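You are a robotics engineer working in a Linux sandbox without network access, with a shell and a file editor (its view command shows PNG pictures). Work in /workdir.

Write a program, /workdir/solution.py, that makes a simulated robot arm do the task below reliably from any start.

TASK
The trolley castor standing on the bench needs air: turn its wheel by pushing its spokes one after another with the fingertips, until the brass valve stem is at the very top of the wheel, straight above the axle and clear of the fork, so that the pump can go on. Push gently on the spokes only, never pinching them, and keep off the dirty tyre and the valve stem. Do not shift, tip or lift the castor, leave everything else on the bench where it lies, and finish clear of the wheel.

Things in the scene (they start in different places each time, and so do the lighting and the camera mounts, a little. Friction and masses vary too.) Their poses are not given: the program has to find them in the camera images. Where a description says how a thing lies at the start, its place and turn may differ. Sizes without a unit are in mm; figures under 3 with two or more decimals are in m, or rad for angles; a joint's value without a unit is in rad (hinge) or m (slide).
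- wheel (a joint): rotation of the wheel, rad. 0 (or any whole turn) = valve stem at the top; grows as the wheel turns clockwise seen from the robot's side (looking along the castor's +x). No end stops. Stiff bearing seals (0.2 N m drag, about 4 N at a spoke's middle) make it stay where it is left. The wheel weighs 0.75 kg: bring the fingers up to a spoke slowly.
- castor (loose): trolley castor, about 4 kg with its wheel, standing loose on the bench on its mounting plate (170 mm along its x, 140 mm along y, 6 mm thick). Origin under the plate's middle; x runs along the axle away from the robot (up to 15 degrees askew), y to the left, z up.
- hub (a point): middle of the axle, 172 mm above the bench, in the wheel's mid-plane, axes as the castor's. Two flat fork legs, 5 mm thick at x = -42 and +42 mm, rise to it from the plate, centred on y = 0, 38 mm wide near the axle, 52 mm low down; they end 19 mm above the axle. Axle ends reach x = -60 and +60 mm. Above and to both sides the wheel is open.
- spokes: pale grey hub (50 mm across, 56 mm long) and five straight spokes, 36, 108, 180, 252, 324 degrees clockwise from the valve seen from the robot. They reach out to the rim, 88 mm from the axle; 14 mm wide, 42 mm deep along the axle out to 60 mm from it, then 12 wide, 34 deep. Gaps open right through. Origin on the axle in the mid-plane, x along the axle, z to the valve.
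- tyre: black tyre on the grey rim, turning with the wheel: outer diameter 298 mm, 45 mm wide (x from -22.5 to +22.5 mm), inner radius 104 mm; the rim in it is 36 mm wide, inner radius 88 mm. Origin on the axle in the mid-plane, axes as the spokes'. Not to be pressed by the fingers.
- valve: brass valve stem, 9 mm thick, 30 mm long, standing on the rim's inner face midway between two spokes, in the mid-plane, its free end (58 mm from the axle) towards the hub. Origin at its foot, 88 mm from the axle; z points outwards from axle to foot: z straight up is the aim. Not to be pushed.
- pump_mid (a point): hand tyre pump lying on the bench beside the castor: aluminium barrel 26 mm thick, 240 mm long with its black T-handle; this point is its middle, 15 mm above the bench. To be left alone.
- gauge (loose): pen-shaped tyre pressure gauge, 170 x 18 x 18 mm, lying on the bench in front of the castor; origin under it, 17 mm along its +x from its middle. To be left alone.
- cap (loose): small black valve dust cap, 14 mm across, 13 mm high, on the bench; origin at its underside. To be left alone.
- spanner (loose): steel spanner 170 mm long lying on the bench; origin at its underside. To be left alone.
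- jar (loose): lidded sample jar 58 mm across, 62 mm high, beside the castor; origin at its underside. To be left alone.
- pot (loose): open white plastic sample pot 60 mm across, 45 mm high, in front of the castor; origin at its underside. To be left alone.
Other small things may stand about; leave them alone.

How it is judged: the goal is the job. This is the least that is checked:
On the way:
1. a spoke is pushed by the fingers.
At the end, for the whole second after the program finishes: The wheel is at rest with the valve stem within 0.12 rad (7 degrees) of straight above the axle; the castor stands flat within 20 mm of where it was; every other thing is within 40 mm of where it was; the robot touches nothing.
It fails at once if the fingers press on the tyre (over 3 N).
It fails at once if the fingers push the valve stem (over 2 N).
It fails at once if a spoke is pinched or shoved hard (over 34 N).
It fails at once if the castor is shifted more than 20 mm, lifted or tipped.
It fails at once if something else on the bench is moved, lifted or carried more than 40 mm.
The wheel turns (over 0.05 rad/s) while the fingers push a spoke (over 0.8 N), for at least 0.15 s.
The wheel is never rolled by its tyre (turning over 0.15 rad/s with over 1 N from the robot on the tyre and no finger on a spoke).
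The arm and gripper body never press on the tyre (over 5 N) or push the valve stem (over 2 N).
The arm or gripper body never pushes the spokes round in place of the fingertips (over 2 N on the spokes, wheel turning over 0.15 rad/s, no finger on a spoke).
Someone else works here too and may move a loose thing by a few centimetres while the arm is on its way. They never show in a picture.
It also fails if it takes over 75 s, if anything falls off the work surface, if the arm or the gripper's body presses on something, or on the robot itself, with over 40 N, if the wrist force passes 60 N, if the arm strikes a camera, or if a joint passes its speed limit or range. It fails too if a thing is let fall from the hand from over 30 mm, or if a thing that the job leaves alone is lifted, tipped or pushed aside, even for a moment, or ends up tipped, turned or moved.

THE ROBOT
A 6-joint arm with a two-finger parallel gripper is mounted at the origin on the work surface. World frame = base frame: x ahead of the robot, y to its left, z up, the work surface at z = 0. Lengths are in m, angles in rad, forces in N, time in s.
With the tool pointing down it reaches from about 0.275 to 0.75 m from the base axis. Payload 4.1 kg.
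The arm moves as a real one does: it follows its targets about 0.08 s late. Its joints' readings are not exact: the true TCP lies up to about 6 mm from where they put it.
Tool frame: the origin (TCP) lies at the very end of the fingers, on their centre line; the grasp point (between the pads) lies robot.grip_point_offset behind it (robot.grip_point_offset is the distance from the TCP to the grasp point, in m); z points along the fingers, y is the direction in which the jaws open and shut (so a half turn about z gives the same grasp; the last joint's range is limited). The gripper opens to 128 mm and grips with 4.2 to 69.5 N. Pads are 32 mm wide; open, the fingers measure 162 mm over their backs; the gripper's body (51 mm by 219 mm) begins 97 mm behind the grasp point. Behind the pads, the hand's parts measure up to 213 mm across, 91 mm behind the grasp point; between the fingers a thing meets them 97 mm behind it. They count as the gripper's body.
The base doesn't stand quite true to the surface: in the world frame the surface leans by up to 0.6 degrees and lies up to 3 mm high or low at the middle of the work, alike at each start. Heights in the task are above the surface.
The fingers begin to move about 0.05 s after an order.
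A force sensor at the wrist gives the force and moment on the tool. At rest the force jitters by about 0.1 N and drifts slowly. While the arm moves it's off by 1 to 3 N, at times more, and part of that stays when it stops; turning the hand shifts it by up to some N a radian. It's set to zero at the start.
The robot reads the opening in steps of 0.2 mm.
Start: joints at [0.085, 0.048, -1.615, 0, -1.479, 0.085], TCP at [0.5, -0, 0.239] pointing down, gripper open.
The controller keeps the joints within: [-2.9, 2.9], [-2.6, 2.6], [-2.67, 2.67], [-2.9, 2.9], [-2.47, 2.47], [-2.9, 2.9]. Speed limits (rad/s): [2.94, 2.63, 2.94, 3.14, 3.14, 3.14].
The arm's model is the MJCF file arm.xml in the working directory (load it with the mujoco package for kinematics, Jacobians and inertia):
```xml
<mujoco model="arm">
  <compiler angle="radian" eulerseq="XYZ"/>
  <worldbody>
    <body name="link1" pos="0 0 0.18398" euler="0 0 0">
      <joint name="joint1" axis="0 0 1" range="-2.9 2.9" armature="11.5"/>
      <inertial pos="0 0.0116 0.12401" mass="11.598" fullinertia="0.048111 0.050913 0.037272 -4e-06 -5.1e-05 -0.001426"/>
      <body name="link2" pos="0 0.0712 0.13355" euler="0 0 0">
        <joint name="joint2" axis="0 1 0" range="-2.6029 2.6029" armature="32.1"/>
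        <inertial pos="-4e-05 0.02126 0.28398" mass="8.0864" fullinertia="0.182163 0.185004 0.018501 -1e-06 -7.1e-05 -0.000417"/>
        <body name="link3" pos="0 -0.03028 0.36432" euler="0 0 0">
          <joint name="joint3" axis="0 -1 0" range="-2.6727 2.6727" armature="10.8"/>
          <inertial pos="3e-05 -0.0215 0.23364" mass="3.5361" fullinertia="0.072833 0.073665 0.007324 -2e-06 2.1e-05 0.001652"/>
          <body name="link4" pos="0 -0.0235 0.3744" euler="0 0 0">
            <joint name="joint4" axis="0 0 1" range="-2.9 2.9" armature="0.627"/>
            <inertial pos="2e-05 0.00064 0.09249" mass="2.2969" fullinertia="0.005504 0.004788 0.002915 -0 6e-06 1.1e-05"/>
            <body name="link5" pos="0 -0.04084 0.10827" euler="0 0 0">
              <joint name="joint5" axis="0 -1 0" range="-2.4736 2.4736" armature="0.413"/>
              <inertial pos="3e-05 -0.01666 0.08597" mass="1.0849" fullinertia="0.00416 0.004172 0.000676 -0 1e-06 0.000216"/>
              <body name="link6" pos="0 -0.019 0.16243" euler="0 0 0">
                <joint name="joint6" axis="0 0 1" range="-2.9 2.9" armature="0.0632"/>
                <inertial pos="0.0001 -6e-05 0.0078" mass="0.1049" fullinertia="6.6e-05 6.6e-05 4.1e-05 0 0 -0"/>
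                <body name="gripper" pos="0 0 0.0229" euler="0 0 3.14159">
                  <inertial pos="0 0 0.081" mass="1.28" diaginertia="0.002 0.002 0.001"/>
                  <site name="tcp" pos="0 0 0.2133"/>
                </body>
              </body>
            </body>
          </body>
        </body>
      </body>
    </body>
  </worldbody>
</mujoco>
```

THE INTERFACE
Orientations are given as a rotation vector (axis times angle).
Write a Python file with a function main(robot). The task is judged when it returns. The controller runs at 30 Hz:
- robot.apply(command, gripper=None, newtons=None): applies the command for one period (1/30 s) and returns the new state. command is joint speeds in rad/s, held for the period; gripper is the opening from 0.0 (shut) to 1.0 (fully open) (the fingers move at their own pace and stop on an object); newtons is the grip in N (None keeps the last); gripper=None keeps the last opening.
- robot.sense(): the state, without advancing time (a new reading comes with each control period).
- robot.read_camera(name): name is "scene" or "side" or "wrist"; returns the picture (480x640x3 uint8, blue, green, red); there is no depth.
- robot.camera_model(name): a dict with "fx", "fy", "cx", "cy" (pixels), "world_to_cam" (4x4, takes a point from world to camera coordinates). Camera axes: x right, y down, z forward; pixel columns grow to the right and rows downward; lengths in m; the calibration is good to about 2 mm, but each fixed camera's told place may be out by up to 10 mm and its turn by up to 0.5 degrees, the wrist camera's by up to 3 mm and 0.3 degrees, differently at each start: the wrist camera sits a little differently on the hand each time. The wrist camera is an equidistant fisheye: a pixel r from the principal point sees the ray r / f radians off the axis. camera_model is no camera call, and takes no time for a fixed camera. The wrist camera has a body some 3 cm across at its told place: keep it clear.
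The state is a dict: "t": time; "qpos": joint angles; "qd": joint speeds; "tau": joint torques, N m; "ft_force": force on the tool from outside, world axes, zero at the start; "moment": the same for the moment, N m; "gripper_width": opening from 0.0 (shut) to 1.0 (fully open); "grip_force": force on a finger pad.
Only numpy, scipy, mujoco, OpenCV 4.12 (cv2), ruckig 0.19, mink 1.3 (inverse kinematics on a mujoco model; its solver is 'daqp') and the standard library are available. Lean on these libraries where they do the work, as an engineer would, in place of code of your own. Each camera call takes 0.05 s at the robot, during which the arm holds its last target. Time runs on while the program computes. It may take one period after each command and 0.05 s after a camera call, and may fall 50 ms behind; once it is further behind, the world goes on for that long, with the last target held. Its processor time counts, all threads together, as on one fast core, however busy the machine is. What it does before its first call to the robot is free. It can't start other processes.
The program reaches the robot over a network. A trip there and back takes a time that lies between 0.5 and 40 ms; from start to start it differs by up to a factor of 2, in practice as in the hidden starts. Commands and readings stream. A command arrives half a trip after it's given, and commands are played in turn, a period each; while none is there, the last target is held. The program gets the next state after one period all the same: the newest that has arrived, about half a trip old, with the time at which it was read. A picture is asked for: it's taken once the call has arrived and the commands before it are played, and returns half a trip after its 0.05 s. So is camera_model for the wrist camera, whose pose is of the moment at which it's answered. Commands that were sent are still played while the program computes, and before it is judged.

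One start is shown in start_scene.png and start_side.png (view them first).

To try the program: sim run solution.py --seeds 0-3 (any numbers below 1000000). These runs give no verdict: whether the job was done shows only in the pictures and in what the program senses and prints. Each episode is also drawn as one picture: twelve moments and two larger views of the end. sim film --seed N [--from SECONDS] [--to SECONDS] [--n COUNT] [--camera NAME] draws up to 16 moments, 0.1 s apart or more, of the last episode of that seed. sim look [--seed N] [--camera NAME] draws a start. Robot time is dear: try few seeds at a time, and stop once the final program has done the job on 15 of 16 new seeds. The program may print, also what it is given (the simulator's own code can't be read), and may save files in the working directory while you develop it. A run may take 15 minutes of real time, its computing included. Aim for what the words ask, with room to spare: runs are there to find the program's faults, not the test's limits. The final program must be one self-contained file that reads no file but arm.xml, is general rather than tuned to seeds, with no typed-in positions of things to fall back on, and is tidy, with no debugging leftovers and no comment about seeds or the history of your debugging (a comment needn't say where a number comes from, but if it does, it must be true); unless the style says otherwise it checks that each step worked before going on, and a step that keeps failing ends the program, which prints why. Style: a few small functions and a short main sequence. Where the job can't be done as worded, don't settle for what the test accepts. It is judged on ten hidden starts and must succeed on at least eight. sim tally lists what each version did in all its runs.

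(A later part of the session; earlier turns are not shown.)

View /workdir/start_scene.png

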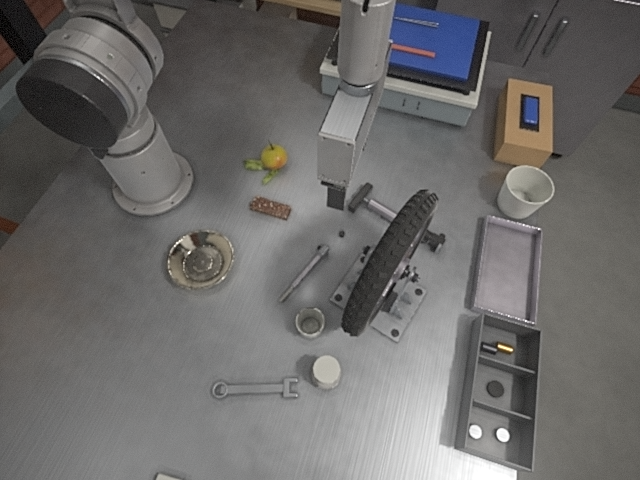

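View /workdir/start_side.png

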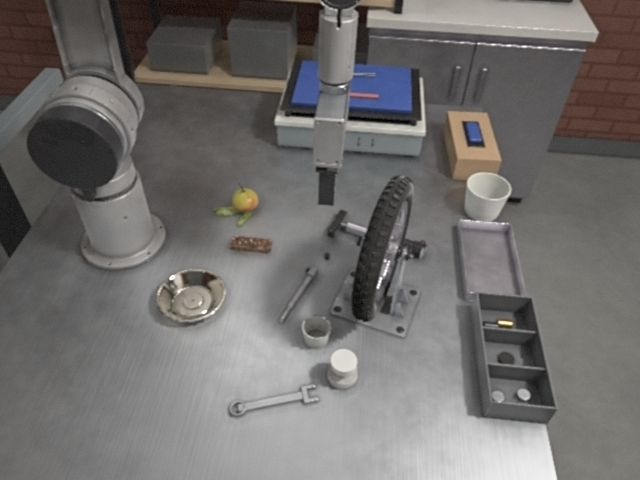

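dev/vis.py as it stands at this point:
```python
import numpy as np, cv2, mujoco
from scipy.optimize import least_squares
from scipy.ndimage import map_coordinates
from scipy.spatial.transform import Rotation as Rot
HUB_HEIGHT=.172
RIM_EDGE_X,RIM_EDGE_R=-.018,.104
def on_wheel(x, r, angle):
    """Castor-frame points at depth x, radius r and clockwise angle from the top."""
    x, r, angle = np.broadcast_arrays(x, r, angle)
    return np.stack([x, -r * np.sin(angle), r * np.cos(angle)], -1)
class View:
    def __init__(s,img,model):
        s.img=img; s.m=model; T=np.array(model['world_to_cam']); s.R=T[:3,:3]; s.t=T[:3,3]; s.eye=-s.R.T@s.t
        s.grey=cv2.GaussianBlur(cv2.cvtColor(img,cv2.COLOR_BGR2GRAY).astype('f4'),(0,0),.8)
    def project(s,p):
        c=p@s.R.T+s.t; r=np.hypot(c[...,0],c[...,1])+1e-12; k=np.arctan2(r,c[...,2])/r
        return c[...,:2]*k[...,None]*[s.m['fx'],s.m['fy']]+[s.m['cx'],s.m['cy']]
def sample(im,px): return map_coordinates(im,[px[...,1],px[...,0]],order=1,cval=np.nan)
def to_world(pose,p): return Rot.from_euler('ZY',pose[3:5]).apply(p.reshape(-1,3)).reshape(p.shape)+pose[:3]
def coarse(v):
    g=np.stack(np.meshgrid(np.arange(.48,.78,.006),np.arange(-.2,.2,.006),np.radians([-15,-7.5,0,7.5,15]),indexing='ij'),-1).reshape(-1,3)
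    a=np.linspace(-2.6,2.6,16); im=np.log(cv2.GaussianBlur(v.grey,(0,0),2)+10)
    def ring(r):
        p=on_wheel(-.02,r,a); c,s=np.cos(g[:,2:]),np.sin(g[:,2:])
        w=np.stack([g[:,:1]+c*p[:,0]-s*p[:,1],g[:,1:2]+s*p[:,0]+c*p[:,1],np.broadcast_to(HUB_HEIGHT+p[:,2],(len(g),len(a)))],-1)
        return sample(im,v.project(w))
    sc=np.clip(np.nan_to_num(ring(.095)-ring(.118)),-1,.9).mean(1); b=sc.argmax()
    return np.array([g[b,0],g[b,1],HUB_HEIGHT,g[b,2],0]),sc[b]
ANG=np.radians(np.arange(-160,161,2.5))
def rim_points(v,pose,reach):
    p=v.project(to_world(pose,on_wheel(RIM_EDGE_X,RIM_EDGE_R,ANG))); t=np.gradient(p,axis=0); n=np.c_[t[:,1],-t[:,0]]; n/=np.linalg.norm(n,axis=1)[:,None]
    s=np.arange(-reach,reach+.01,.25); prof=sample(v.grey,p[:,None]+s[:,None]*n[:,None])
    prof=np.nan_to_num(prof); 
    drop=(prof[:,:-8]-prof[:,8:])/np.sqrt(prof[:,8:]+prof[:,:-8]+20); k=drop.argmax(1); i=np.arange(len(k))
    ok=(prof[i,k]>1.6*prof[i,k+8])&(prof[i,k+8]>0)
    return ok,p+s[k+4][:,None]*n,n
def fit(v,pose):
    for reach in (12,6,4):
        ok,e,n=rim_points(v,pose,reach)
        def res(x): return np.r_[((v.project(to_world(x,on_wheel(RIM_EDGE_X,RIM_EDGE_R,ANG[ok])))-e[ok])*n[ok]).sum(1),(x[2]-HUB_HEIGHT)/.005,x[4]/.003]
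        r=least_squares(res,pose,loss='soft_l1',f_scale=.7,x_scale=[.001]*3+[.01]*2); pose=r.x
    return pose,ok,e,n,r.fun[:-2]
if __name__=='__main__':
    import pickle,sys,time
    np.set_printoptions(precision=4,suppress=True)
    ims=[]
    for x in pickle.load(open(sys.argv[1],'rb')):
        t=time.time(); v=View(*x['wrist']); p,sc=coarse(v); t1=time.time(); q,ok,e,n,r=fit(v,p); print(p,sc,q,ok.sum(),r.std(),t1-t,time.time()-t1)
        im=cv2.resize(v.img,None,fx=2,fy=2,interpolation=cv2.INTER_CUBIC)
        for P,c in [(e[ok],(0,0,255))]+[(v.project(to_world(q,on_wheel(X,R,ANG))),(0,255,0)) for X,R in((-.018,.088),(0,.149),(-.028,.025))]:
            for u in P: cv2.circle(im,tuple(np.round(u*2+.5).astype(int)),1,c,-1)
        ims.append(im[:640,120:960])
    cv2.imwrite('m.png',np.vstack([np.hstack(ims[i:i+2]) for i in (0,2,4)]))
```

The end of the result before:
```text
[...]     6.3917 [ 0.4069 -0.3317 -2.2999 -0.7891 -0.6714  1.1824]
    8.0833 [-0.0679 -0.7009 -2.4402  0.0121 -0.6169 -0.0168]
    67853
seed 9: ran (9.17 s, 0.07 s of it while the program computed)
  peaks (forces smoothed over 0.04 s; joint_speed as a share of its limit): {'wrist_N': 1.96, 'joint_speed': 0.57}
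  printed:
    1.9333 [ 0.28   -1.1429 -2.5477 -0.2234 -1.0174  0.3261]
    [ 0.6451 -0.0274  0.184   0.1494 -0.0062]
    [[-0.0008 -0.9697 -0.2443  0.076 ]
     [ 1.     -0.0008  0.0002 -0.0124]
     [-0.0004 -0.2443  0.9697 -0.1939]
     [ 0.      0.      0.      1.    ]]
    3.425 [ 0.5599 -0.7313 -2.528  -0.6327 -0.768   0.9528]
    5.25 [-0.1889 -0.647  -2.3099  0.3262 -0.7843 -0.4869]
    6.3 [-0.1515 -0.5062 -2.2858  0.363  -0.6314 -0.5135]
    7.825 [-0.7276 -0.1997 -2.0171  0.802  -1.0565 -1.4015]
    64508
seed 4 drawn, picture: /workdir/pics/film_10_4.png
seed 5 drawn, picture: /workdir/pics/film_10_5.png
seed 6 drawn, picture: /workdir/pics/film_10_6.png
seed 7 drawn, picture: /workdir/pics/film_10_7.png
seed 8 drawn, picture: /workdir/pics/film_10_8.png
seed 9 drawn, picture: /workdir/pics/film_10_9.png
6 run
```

```bash
cd /workdir; cat > dev/cal.py <<'E'
import sys,glob,pickle; sys.path.insert(0,'dev')
import vis; from vis import *
np.set_printoptions(precision=4,suppress=True,linewidth=150)
rows=[]
for f in sorted(glob.glob('data/b*.pkl')):
    o=pickle.load(open(f,'rb')); vs=[View(*x['wrist']) for x in o]; p0=fit(vs[0],coarse(vs[0])[0])[0]
    fs=[fit(v,p0) for v in vs]
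    print(f); [print('  ',x[0],x[1].sum(),x[4].std().round(2)) for x in fs]
    def res(x): return np.concatenate([((v.project(to_world(x,on_wheel(-.018,x[5],ANG[ok])))-e[ok])*n[ok]).sum(1) for v,(_,ok,e,n,_) in zip(vs,fs)])
    r=least_squares(res,np.r_[p0,.104],loss='soft_l1',f_scale=.7,x_scale=.001); print(' joint',r.x,r.fun.std())
    rows.append(np.hstack([v.img[:400,60:580] for v in vs]))
cv2.imwrite('m.png',cv2.resize(np.vstack(rows),None,fx=.77,fy=.77,interpolation=cv2.INTER_AREA))
E
python3 dev/cal.py
```

View /workdir/m.png

```text
data/b58567.pkl
   [ 0.5857  0.1267  0.1814 -0.2686 -0.0031] 121 0.66
   [ 0.5877  0.1339  0.1768 -0.2712  0.0035] 124 0.65
   [ 0.5864  0.1312  0.1791 -0.2684  0.0025] 127 0.69
   [ 0.5873  0.1306  0.1781 -0.2704  0.0018] 120 0.69
   [ 0.5859  0.1283  0.1808 -0.2684 -0.0015] 127 0.67
 joint [ 0.5907  0.1297  0.1731 -0.2664  0.0013  0.1064] 1.0277163590196345
data/b64508.pkl
   [ 0.6451 -0.0273  0.184   0.149  -0.0061] 126 0.49
   [ 0.6455 -0.0259  0.1801  0.1501 -0.0006] 124 0.51
   [ 0.6473 -0.0304  0.1826  0.1472 -0.0054] 125 0.41
   [ 0.6473 -0.0305  0.1803  0.1471 -0.0041] 121 0.51
   [ 0.6469 -0.0344  0.1803  0.1475 -0.0059] 124 0.45
 joint [ 0.6522 -0.0298  0.1736  0.1471 -0.0082  0.1072] 1.195563986402079
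data/b65988.pkl
   [ 0.6599 -0.0195  0.1835 -0.3696 -0.0032] 129 0.48
   [ 0.6615 -0.017   0.1781 -0.372   0.001 ] 122 0.56
   [ 0.6614 -0.0188  0.1811 -0.3718 -0.0008] 124 0.69
   [ 0.6616 -0.0194  0.1793 -0.3725 -0.0006] 117 0.57
   [ 0.6606 -0.022   0.1824 -0.3698 -0.0063] 122 0.51
 joint [ 0.6636 -0.0202  0.1774 -0.3684 -0.0036  0.1055] 1.3963924869672133
data/b67407.pkl
   [ 0.6741 -0.0909  0.1844 -0.1932 -0.0005] 125 0.41
   [ 0.6755 -0.0885  0.1799 -0.1928  0.0006] 122 0.43
   [ 0.6757 -0.0922  0.1837 -0.192  -0.0045] 122 0.57
   [ 0.6759 -0.0926  0.1822 -0.1933 -0.0038] 117 0.56
   [ 0.6742 -0.0976  0.182  -0.1968 -0.0049] 119 0.55
 joint [ 0.681  -0.0941  0.1746 -0.1921 -0.0053  0.1073] 1.2442973194236249
data/b67853.pkl
   [ 0.6786  0.016   0.1826 -0.2668 -0.0014] 128 0.43
   [ 0.6808  0.0216  0.1778 -0.2718  0.0002] 125 0.52
   [ 0.6808  0.0182  0.1807 -0.267  -0.0006] 127 0.5
   [ 0.6813  0.018   0.1798 -0.2687 -0.0013] 117 0.56
   [ 0.681   0.014   0.1816 -0.2684 -0.0043] 127 0.7
 joint [ 0.6849  0.0166  0.1748 -0.2653 -0.0024  0.1064] 1.3952458468581728
data/b68310.pkl
   [ 0.6832  0.0668  0.1813  0.1977 -0.0009] 128 0.57
   [0.6855 0.0694 0.1772 0.1975 0.001 ] 107 0.26
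   [ 0.6865  0.0658  0.1798  0.1974 -0.0028] 118 0.44
   [ 0.6871  0.0655  0.179   0.1966 -0.0032] 110 0.29
   [ 0.6863  0.0617  0.178   0.1945 -0.0007] 116 0.65
 joint [ 0.6913  0.0664  0.1722  0.1969 -0.0024  0.1068] 1.0039766211767571
```

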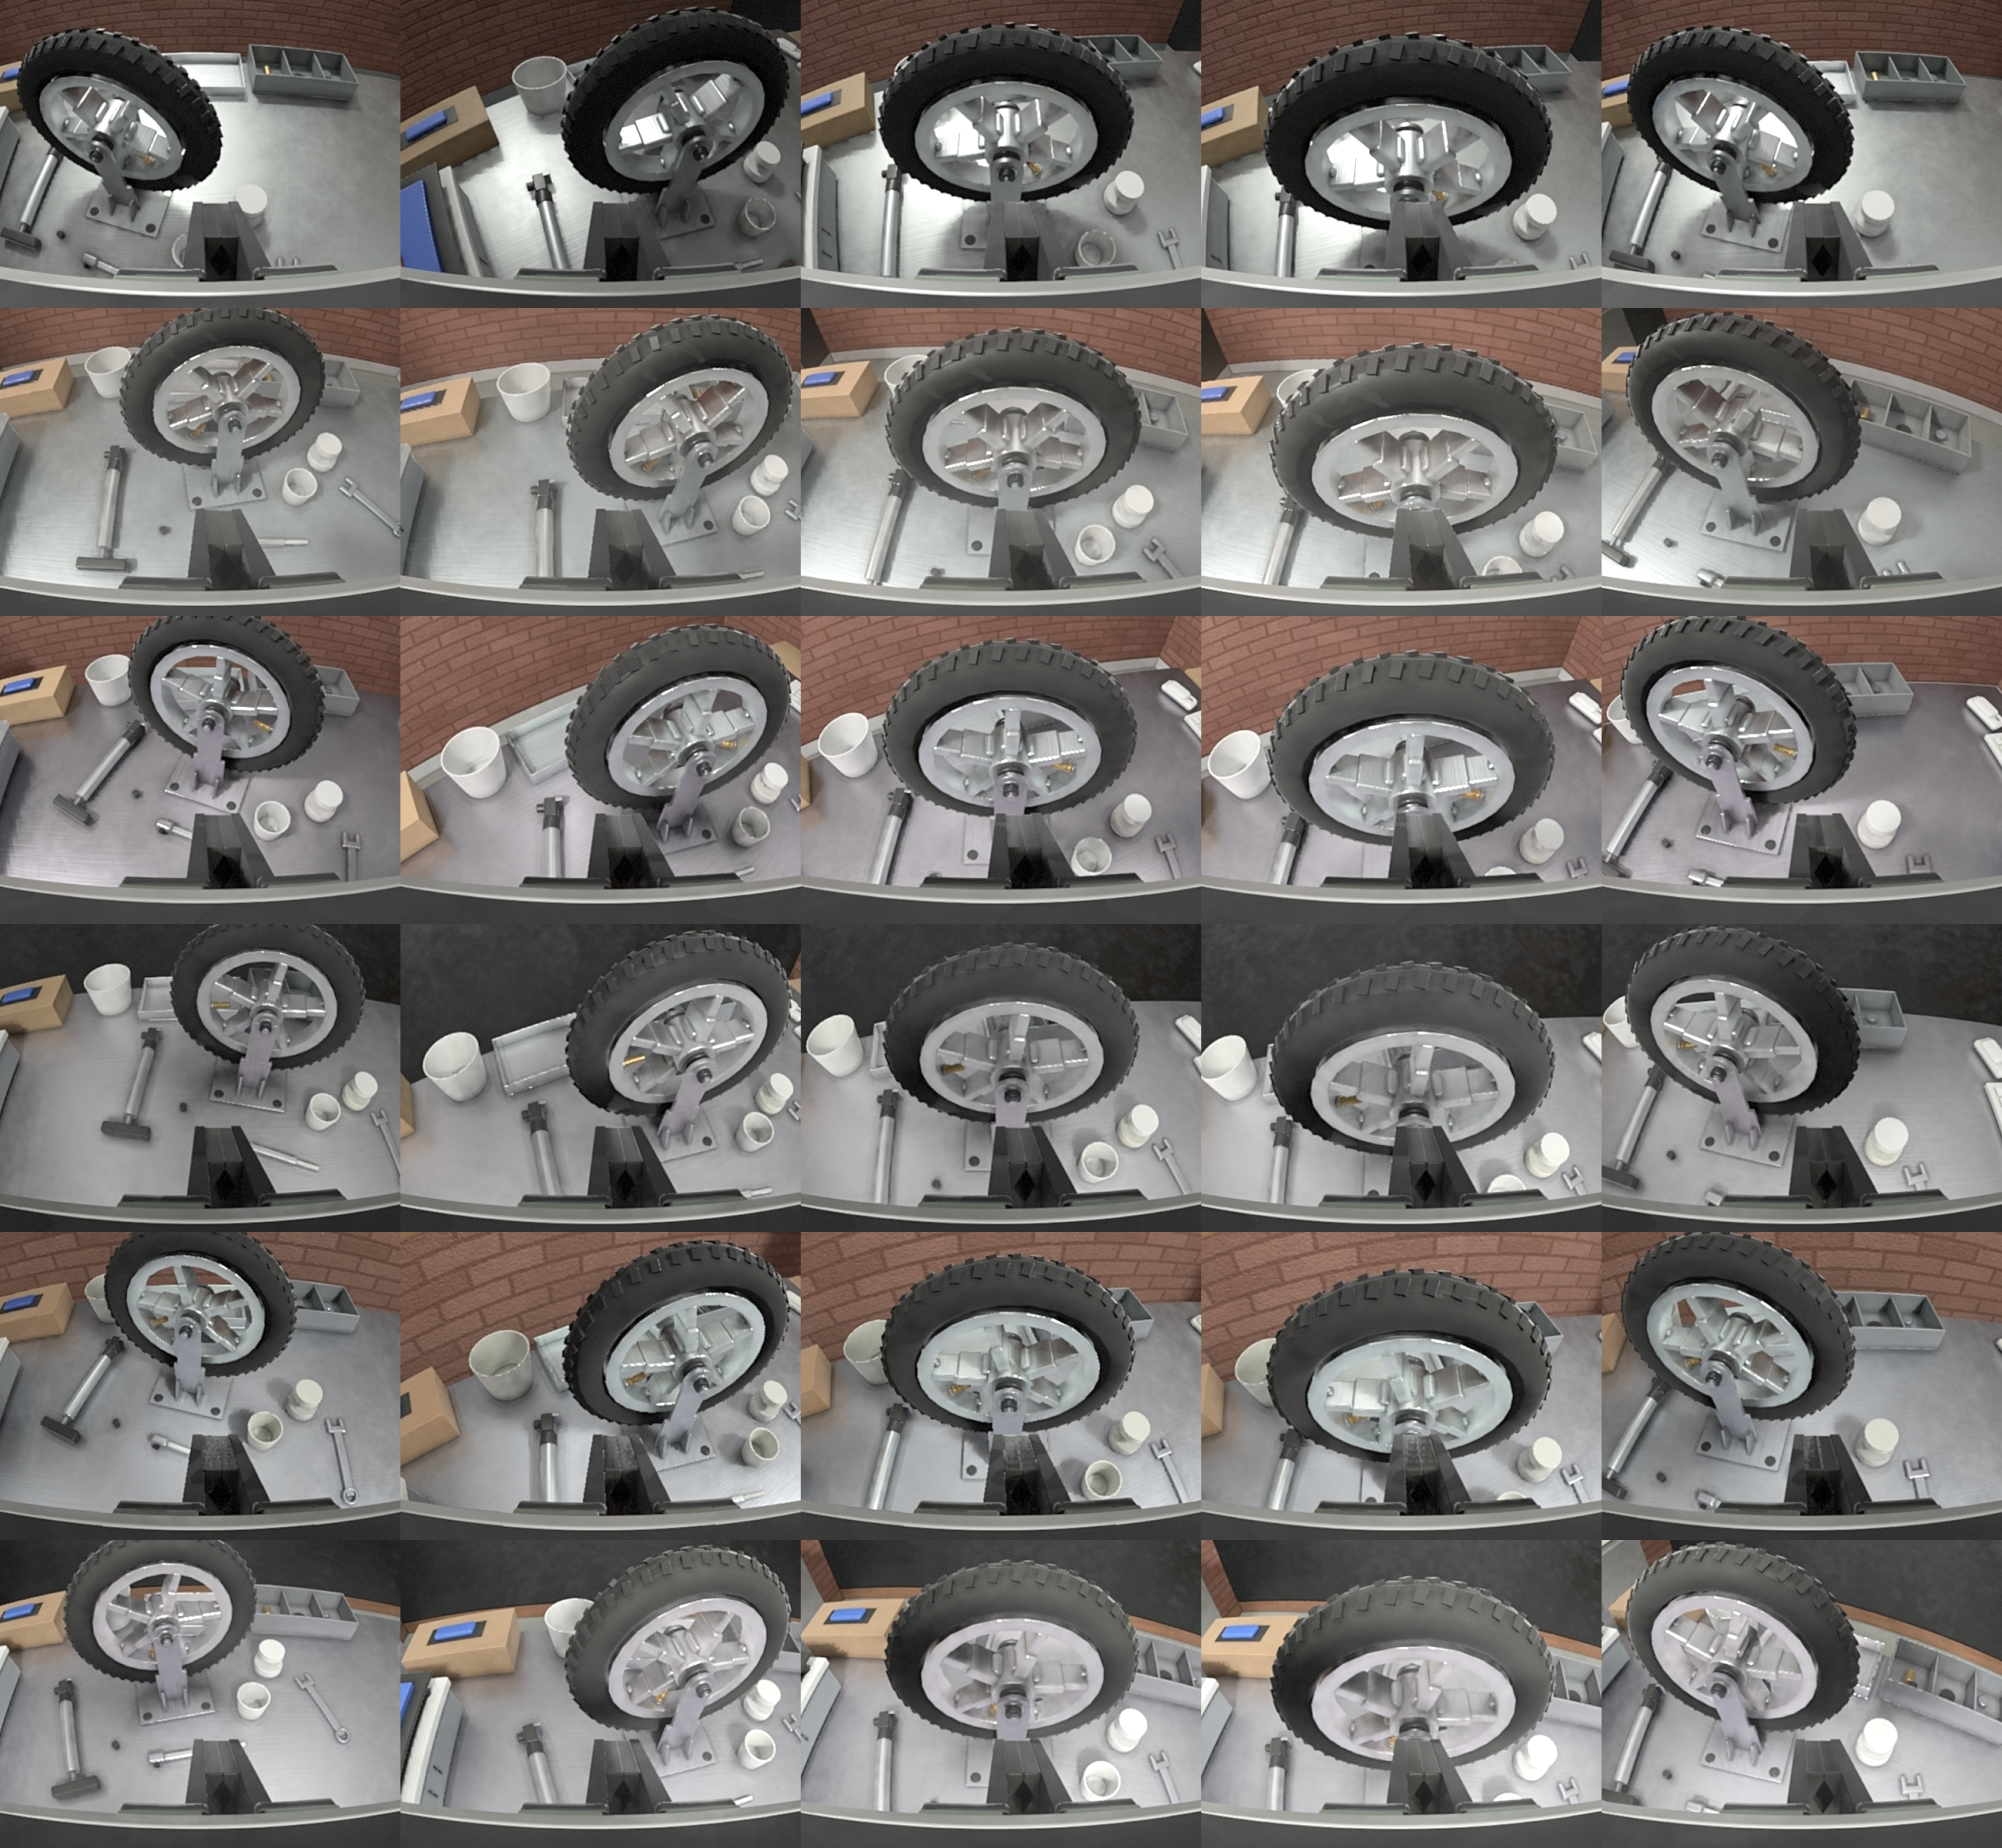

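```bash
cd /workdir; sed -i 's/-.018,.104/-.018,.1066/; s/\[-15,-7.5,0,7.5,15\]/[-24,-12,0,12,24]/' dev/vis.py; cat > dev/sp.py <<'E'
import sys,glob,pickle,time; sys.path.insert(0,'dev')
from vis import *
GAP=2*np.pi/5; SPOKES=GAP*(np.arange(5)+.5)
SECTIONS=((.025,.060,.007,.021),(.060,.088,.006,.017))
def wheel_model():
    g=[]
    def box(a,r0,r1,hw,hd): g.append(f'<geom type="box" size="{hd} {hw} {(r1-r0)/2}" pos="{" ".join(map(str,on_wheel(0,(r0+r1)/2,a)))}" euler="{a} 0 0"/>')
    for a in SPOKES:
        for s in SECTIONS: box(a,*s)
    for a in np.arange(20)*np.pi/10: box(a,.088,.149,.024,.018)
    return mujoco.MjModel.from_xml_string(f'''<mujoco><compiler angle="radian"/><worldbody>
    <geom type="cylinder" size=".025 .028" zaxis="1 0 0"/><geom type="cylinder" size=".016 .06" zaxis="1 0 0"/>
    <geom type="box" size=".0025 .023 .09" pos="-.042 0 -.075"/>
    <body><joint axis="1 0 0"/>{"".join(g)}</body></worldbody></mujoco>''')
WM=wheel_model(); WD=mujoco.MjData(WM)
def visible(eye,pts,angle,slack=.002):
    WD.qpos[0]=angle; mujoco.mj_kinematics(WM,WD)
    ray=pts-eye; L=np.linalg.norm(ray,axis=1); ids=np.zeros(len(pts),np.int32); dist=np.zeros(len(pts))
    mujoco.mj_multiRay(m=WM,d=WD,pnt=eye,vec=(ray/L[:,None]).ravel(),geomgroup=None,flg_static=1,bodyexclude=-1,geomid=ids,dist=dist,normal=None,nray=len(pts),cutoff=10.)
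    return (ids<0)|(dist>L-slack)
def turn(p,a): return Rot.from_euler('x',a).apply(p)
def edges():
    p=np.array([(sx*hd,sy*hw,r) for r0,r1,hw,hd in SECTIONS for r in np.arange(r0+.004,r1-.001,.002) for sx in (-1,1) for sy in (-1,1)]); t=np.tile([0,0,1.],(len(p),1))
    q=np.array([(x,sy*.007,.06) for x in np.arange(-.018,.019,.003) for sy in (-1,1)]); p=np.r_[p,q]; t=np.r_[t,np.tile([1.,0,0],(len(q),1))]
    return np.concatenate([turn(p,a) for a in SPOKES]),np.concatenate([turn(t,a) for a in SPOKES])
EP,ET=edges()
PH=np.radians(np.arange(0,72,1.))
def scores(v,pose):
    eye=Rot.from_euler('ZY',pose[3:5]).inv().apply(v.eye-pose[:3])
    lg=np.log(v.grey+10); gx=cv2.Sobel(lg,-1,1,0)/8; gy=cv2.Sobel(lg,-1,0,1)/8
    J=[cv2.GaussianBlur(a,(0,0),1.) for a in (gx*gx,gx*gy,gy*gy)]; N=J[0]+J[2]+.008**2
    A,B=(J[0]-J[2])/N,2*J[1]/N
    out=[]
    for a in PH:
        p=turn(EP,a); ok=visible(eye,p,a); p=p[ok]; u=v.project(to_world(pose,p)); t=v.project(to_world(pose,p+.001*turn(ET[ok],a)))-u
        th=2*np.arctan2(t[:,1],t[:,0]); out.append(np.nanmean(-(sample(A,u)*np.cos(th)+sample(B,u)*np.sin(th))))
    return np.array(out)
def brass(v,pose,a):
    eye=Rot.from_euler('ZY',pose[3:5]).inv().apply(v.eye-pose[:3])
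    b,g,r=cv2.split(cv2.GaussianBlur(v.img.astype('f4'),(0,0),1)); y=(np.minimum(r,1.3*g)-b)/(r+g+b+30)
    p=on_wheel(0,np.arange(.06,.087,.002),a); ok=visible(eye,p,a,.005)
    u=v.project(to_world(pose,p)); t=u[-1]-u[0]; n=np.array([t[1],-t[0]])/np.linalg.norm(t)*v.m['fx']*.011/np.linalg.norm(eye)
    e=sample(y,u)-np.maximum(sample(y,u+n),sample(y,u-n))
    return ok.sum(), np.nansum(e[ok])
if __name__=='__main__':
  np.set_printoptions(precision=2,suppress=True,linewidth=170); rows=[]
  for f in sorted(glob.glob(sys.argv[1])):
    o=pickle.load(open(f,'rb')); print(f); ims=[]
    for x in o:
        v=View(*x['wrist']); pose=fit(v,coarse(v)[0])[0]; t=time.time(); s=scores(v,pose); k=s.argmax(); a,b,c=s[k-1],s[k],s[(k+1)%72]; ph=np.radians(k+.5*(a-c)/(a-2*b+c))
        br=np.array([brass(v,pose,ph+GAP*i) for i in range(5)])
        print('  ',(pose[:3]*1000).round(1),'%.1f pk %.2f second %.2f t %.2f'%(np.degrees(ph),b,np.roll(s,-k)[8:-7].max(),time.time()-t),br[:,0],br[:,1])
        im=cv2.resize(v.img,None,fx=2,fy=2,interpolation=cv2.INTER_CUBIC); eye=Rot.from_euler('ZY',pose[3:5]).inv().apply(v.eye-pose[:3]); p=turn(EP,ph)
        for u in v.project(to_world(pose,p[visible(eye,p,ph)])): cv2.circle(im,tuple(np.round(u*2+.5).astype(int)),1,(0,0,255),-1)
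        ims.append(cv2.getRectSubPix(im,(480,340),tuple(2*v.project(pose[:3]))))
    rows.append(np.hstack(ims[1:5]))
  cv2.imwrite('m.png',np.vstack(rows))
E
python3 -c "import mujoco;print(mujoco.__version__,mujoco.mj_multiRay.__doc__)"; python3 dev/sp.py 'data/[ab]*.pkl'
```

View /workdir/m.png

```text
3.10.0 mj_multiRay(m: mujoco._structs.MjModel, d: mujoco._structs.MjData, pnt: typing.Annotated[numpy.typing.NDArray[numpy.float64], "[3, 1]"], vec: typing.Annotated[numpy.typing.NDArray[numpy.float64], "[m, 1]"], geomgroup: typing.Annotated[numpy.typing.NDArray[numpy.uint8], "[6, 1]"] | None, flg_static: bool, bodyexclude: typing.SupportsInt | typing.SupportsIndex, geomid: typing.Annotated[numpy.typing.NDArray[numpy.int32], "[m, 1]", "flags.writeable"], dist: typing.Annotated[numpy.typing.NDArray[numpy.float64], "[m, 1]", "flags.writeable"], normal: typing.Annotated[numpy.typing.NDArray[numpy.float64], "[m, 1]", "flags.writeable"] | None, nray: typing.SupportsInt | typing.SupportsIndex, cutoff: typing.SupportsFloat | typing.SupportsIndex) -> None

Intersect multiple rays emanating from a single point, compute normals if given. Similar semantics to mj_ray, but vec, normal and dist are arrays. Geoms further than cutoff are ignored.

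data/a3942.pkl
   [552.9  70.1 172.7] 51.2 pk 0.56 second 0.22 t 0.04 [ 6.  6.  0. 11.  5.] [ 0.01 -0.    0.   -0.04 -0.  ]
   [553.2  70.3 173.4] 51.3 pk 0.47 second 0.15 t 0.05 [10. 14.  0. 14.  9.] [-0.04  0.05  0.   -0.03 -0.02]
   [553.2  70.3 172.5] 51.3 pk 0.45 second 0.16 t 0.04 [10. 14.  0. 14.  9.] [-0.03  0.06  0.   -0.04 -0.02]
   [554.2  67.3 170.9] 50.9 pk 0.57 second 0.10 t 0.05 [ 8. 14.  0. 14. 11.] [-0.01 -0.01  0.    0.01  0.01]
   [552.   71.3 170.6] 51.2 pk 0.47 second 0.08 t 0.05 [12.  9. 10. 14.  5.] [ 0.01 -0.    1.53  0.01 -0.01]
   [553.1  70.1 173.4] 51.6 pk 0.50 second 0.16 t 0.05 [ 8. 10.  0. 13.  6.] [ 0.   -0.    0.   -0.01 -0.03]
data/b58567.pkl
   [591.3 129.7 174.4] 3.3 pk 0.60 second 0.33 t 0.05 [ 4.  6.  7.  0. 12.] [-0.1   0.01  0.91  0.    0.02]
   [591.2 129.  170.7] 3.8 pk 0.56 second 0.27 t 0.04 [ 7. 11.  0. 11.  8.] [0.01 0.   0.   0.01 0.01]
   [590.9 129.7 172.4] 3.8 pk 0.57 second 0.18 t 0.04 [ 6. 14. 14. 12. 12.] [ 0.   -0.02  2.05  0.04 -0.  ]
   [590.9 129.4 171.9] 3.6 pk 0.59 second 0.17 t 0.04 [ 5. 14. 10.  8. 12.] [ 0.02 -0.04  1.43  0.03  0.  ]
   [591.4 130.2 174.3] 3.6 pk 0.64 second 0.22 t 0.04 [ 6.  9.  9.  0. 13.] [-0.09  0.    1.3   0.   -0.02]
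data/b64508.pkl
   [652.2 -28.4 177. ] 69.5 pk 0.58 second 0.23 t 0.04 [14. 10. 14. 12.  8.] [-0.64  0.02  1.37 -0.12 -0.  ]
   [650.9 -29.1 174. ] 69.8 pk 0.58 second 0.30 t 0.04 [12.  0. 10.  8.  7.] [-0.03  0.    0.96 -0.11 -0.21]
   [652.  -30.1 176.1] 69.0 pk 0.63 second 0.20 t 0.04 [13. 13. 13. 13.  6.] [-0.05  0.04  1.11 -0.15 -0.02]
   [651.1 -30.3 174.2] 69.1 pk 0.62 second 0.24 t 0.04 [13.  9.  8. 13.  5.] [-0.16 -0.03  0.78 -0.25 -0.05]
   [651.3 -30.6 174.2] 70.1 pk 0.65 second 0.28 t 0.04 [ 9. 12.  0. 14.  7.] [-0.08 -0.13  0.   -0.02 -0.1 ]
data/b65988.pkl
   [667.4 -20.1 176.5] 36.5 pk 0.52 second 0.15 t 0.05 [ 9. 14.  0. 14. 12.] [-0.51  1.72  0.   -0.03 -0.48]
   [664.6 -22.3 171.9] 37.3 pk 0.62 second 0.23 t 0.04 [12. 10. 11. 13.  5.] [ 0.07  1.31  0.02 -0.02  0.08]
   [665.7 -20.8 174.4] 36.9 pk 0.63 second 0.24 t 0.04 [ 9. 12.  0. 13.  8.] [-0.    1.66  0.    0.02 -0.03]
   [665.  -21.  173.2] 36.3 pk 0.66 second 0.27 t 0.04 [8. 8. 0. 9. 7.] [-0.04  1.18  0.    0.   -0.04]
   [666.4 -20.7 176.5] 36.4 pk 0.58 second 0.15 t 0.04 [ 6. 14. 14. 12. 12.] [-0.01  1.78 -0.08 -0.04 -0.46]
data/b67407.pkl
   [681.9 -93.4 177.4] 41.6 pk 0.62 second 0.25 t 0.05 [12. 14.  0. 14. 10.] [-0.04 -0.05  0.    1.6  -0.07]
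   [679.5 -93.3 173.7] 41.6 pk 0.63 second 0.24 t 0.05 [13. 11. 11. 12.  5.] [-0.07 -0.03 -0.05  1.28  0.01]
   [680.3 -93.5 177.1] 40.9 pk 0.67 second 0.25 t 0.05 [ 9. 12.  0. 14.  7.] [-0.05 -0.01  0.    2.08 -0.01]
   [679.6 -93.6 176. ] 41.2 pk 0.65 second 0.24 t 0.05 [ 8.  7.  0. 11.  7.] [-0.07 -0.02  0.    1.78 -0.  ]
   [679.6 -95.4 175.9] 41.0 pk 0.62 second 0.23 t 0.05 [ 6. 14.  0. 11. 11.] [ 0.   -0.    0.    1.39 -0.01]
data/b67853.pkl
   [686.5  16.2 175.6] 21.8 pk 0.61 second 0.22 t 0.04 [ 8. 14. 14. 14. 14.] [-0.01 -0.08 -0.06  1.62 -0.25]
   [684.4  16.7 171.7] 21.4 pk 0.56 second 0.24 t 0.04 [ 9. 10.  0. 14.  6.] [-0.04 -0.05  0.    1.98 -0.08]
   [685.4  16.7 174.1] 22.1 pk 0.61 second 0.20 t 0.06 [ 7. 14.  0. 12. 10.] [-0.1  -0.01  0.    1.69 -0.01]
   [684.9  16.8 173.7] 22.4 pk 0.58 second 0.22 t 0.04 [ 6. 12.  0.  7.  9.] [-0.14 -0.01  0.    1.01 -0.01]
   [686.6  15.9 175.6] 22.2 pk 0.63 second 0.23 t 0.05 [ 6. 12. 12. 13. 14.] [-0.26 -0.13 -0.1   1.82 -0.38]
data/b68310.pkl
   [691.2  68.1 174.2] 52.8 pk 0.58 second 0.20 t 0.05 [12. 14.  2. 14.  9.] [ 0.15 -0.06  0.19  0.   -0.51]
   [691.   66.5 171. ] 52.5 pk 0.61 second 0.20 t 0.04 [14.  3. 10. 10.  5.] [-0.08 -0.01  1.19 -0.06 -0.01]
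   [691.3  66.4 173.2] 52.3 pk 0.64 second 0.18 t 0.05 [11. 12.  0. 14.  7.] [ 0.   -0.03  0.   -0.05  0.01]
   [690.9  65.9 172.9] 52.4 pk 0.67 second 0.23 t 0.04 [10.  7.  0. 14.  6.] [-0.   -0.03  0.   -0.07  0.01]
   [690.5  65.8 171.8] 52.0 pk 0.53 second 0.22 t 0.05 [ 7. 14.  0. 12.  9.] [-0.   -0.02  0.    0.03  0.01]
```

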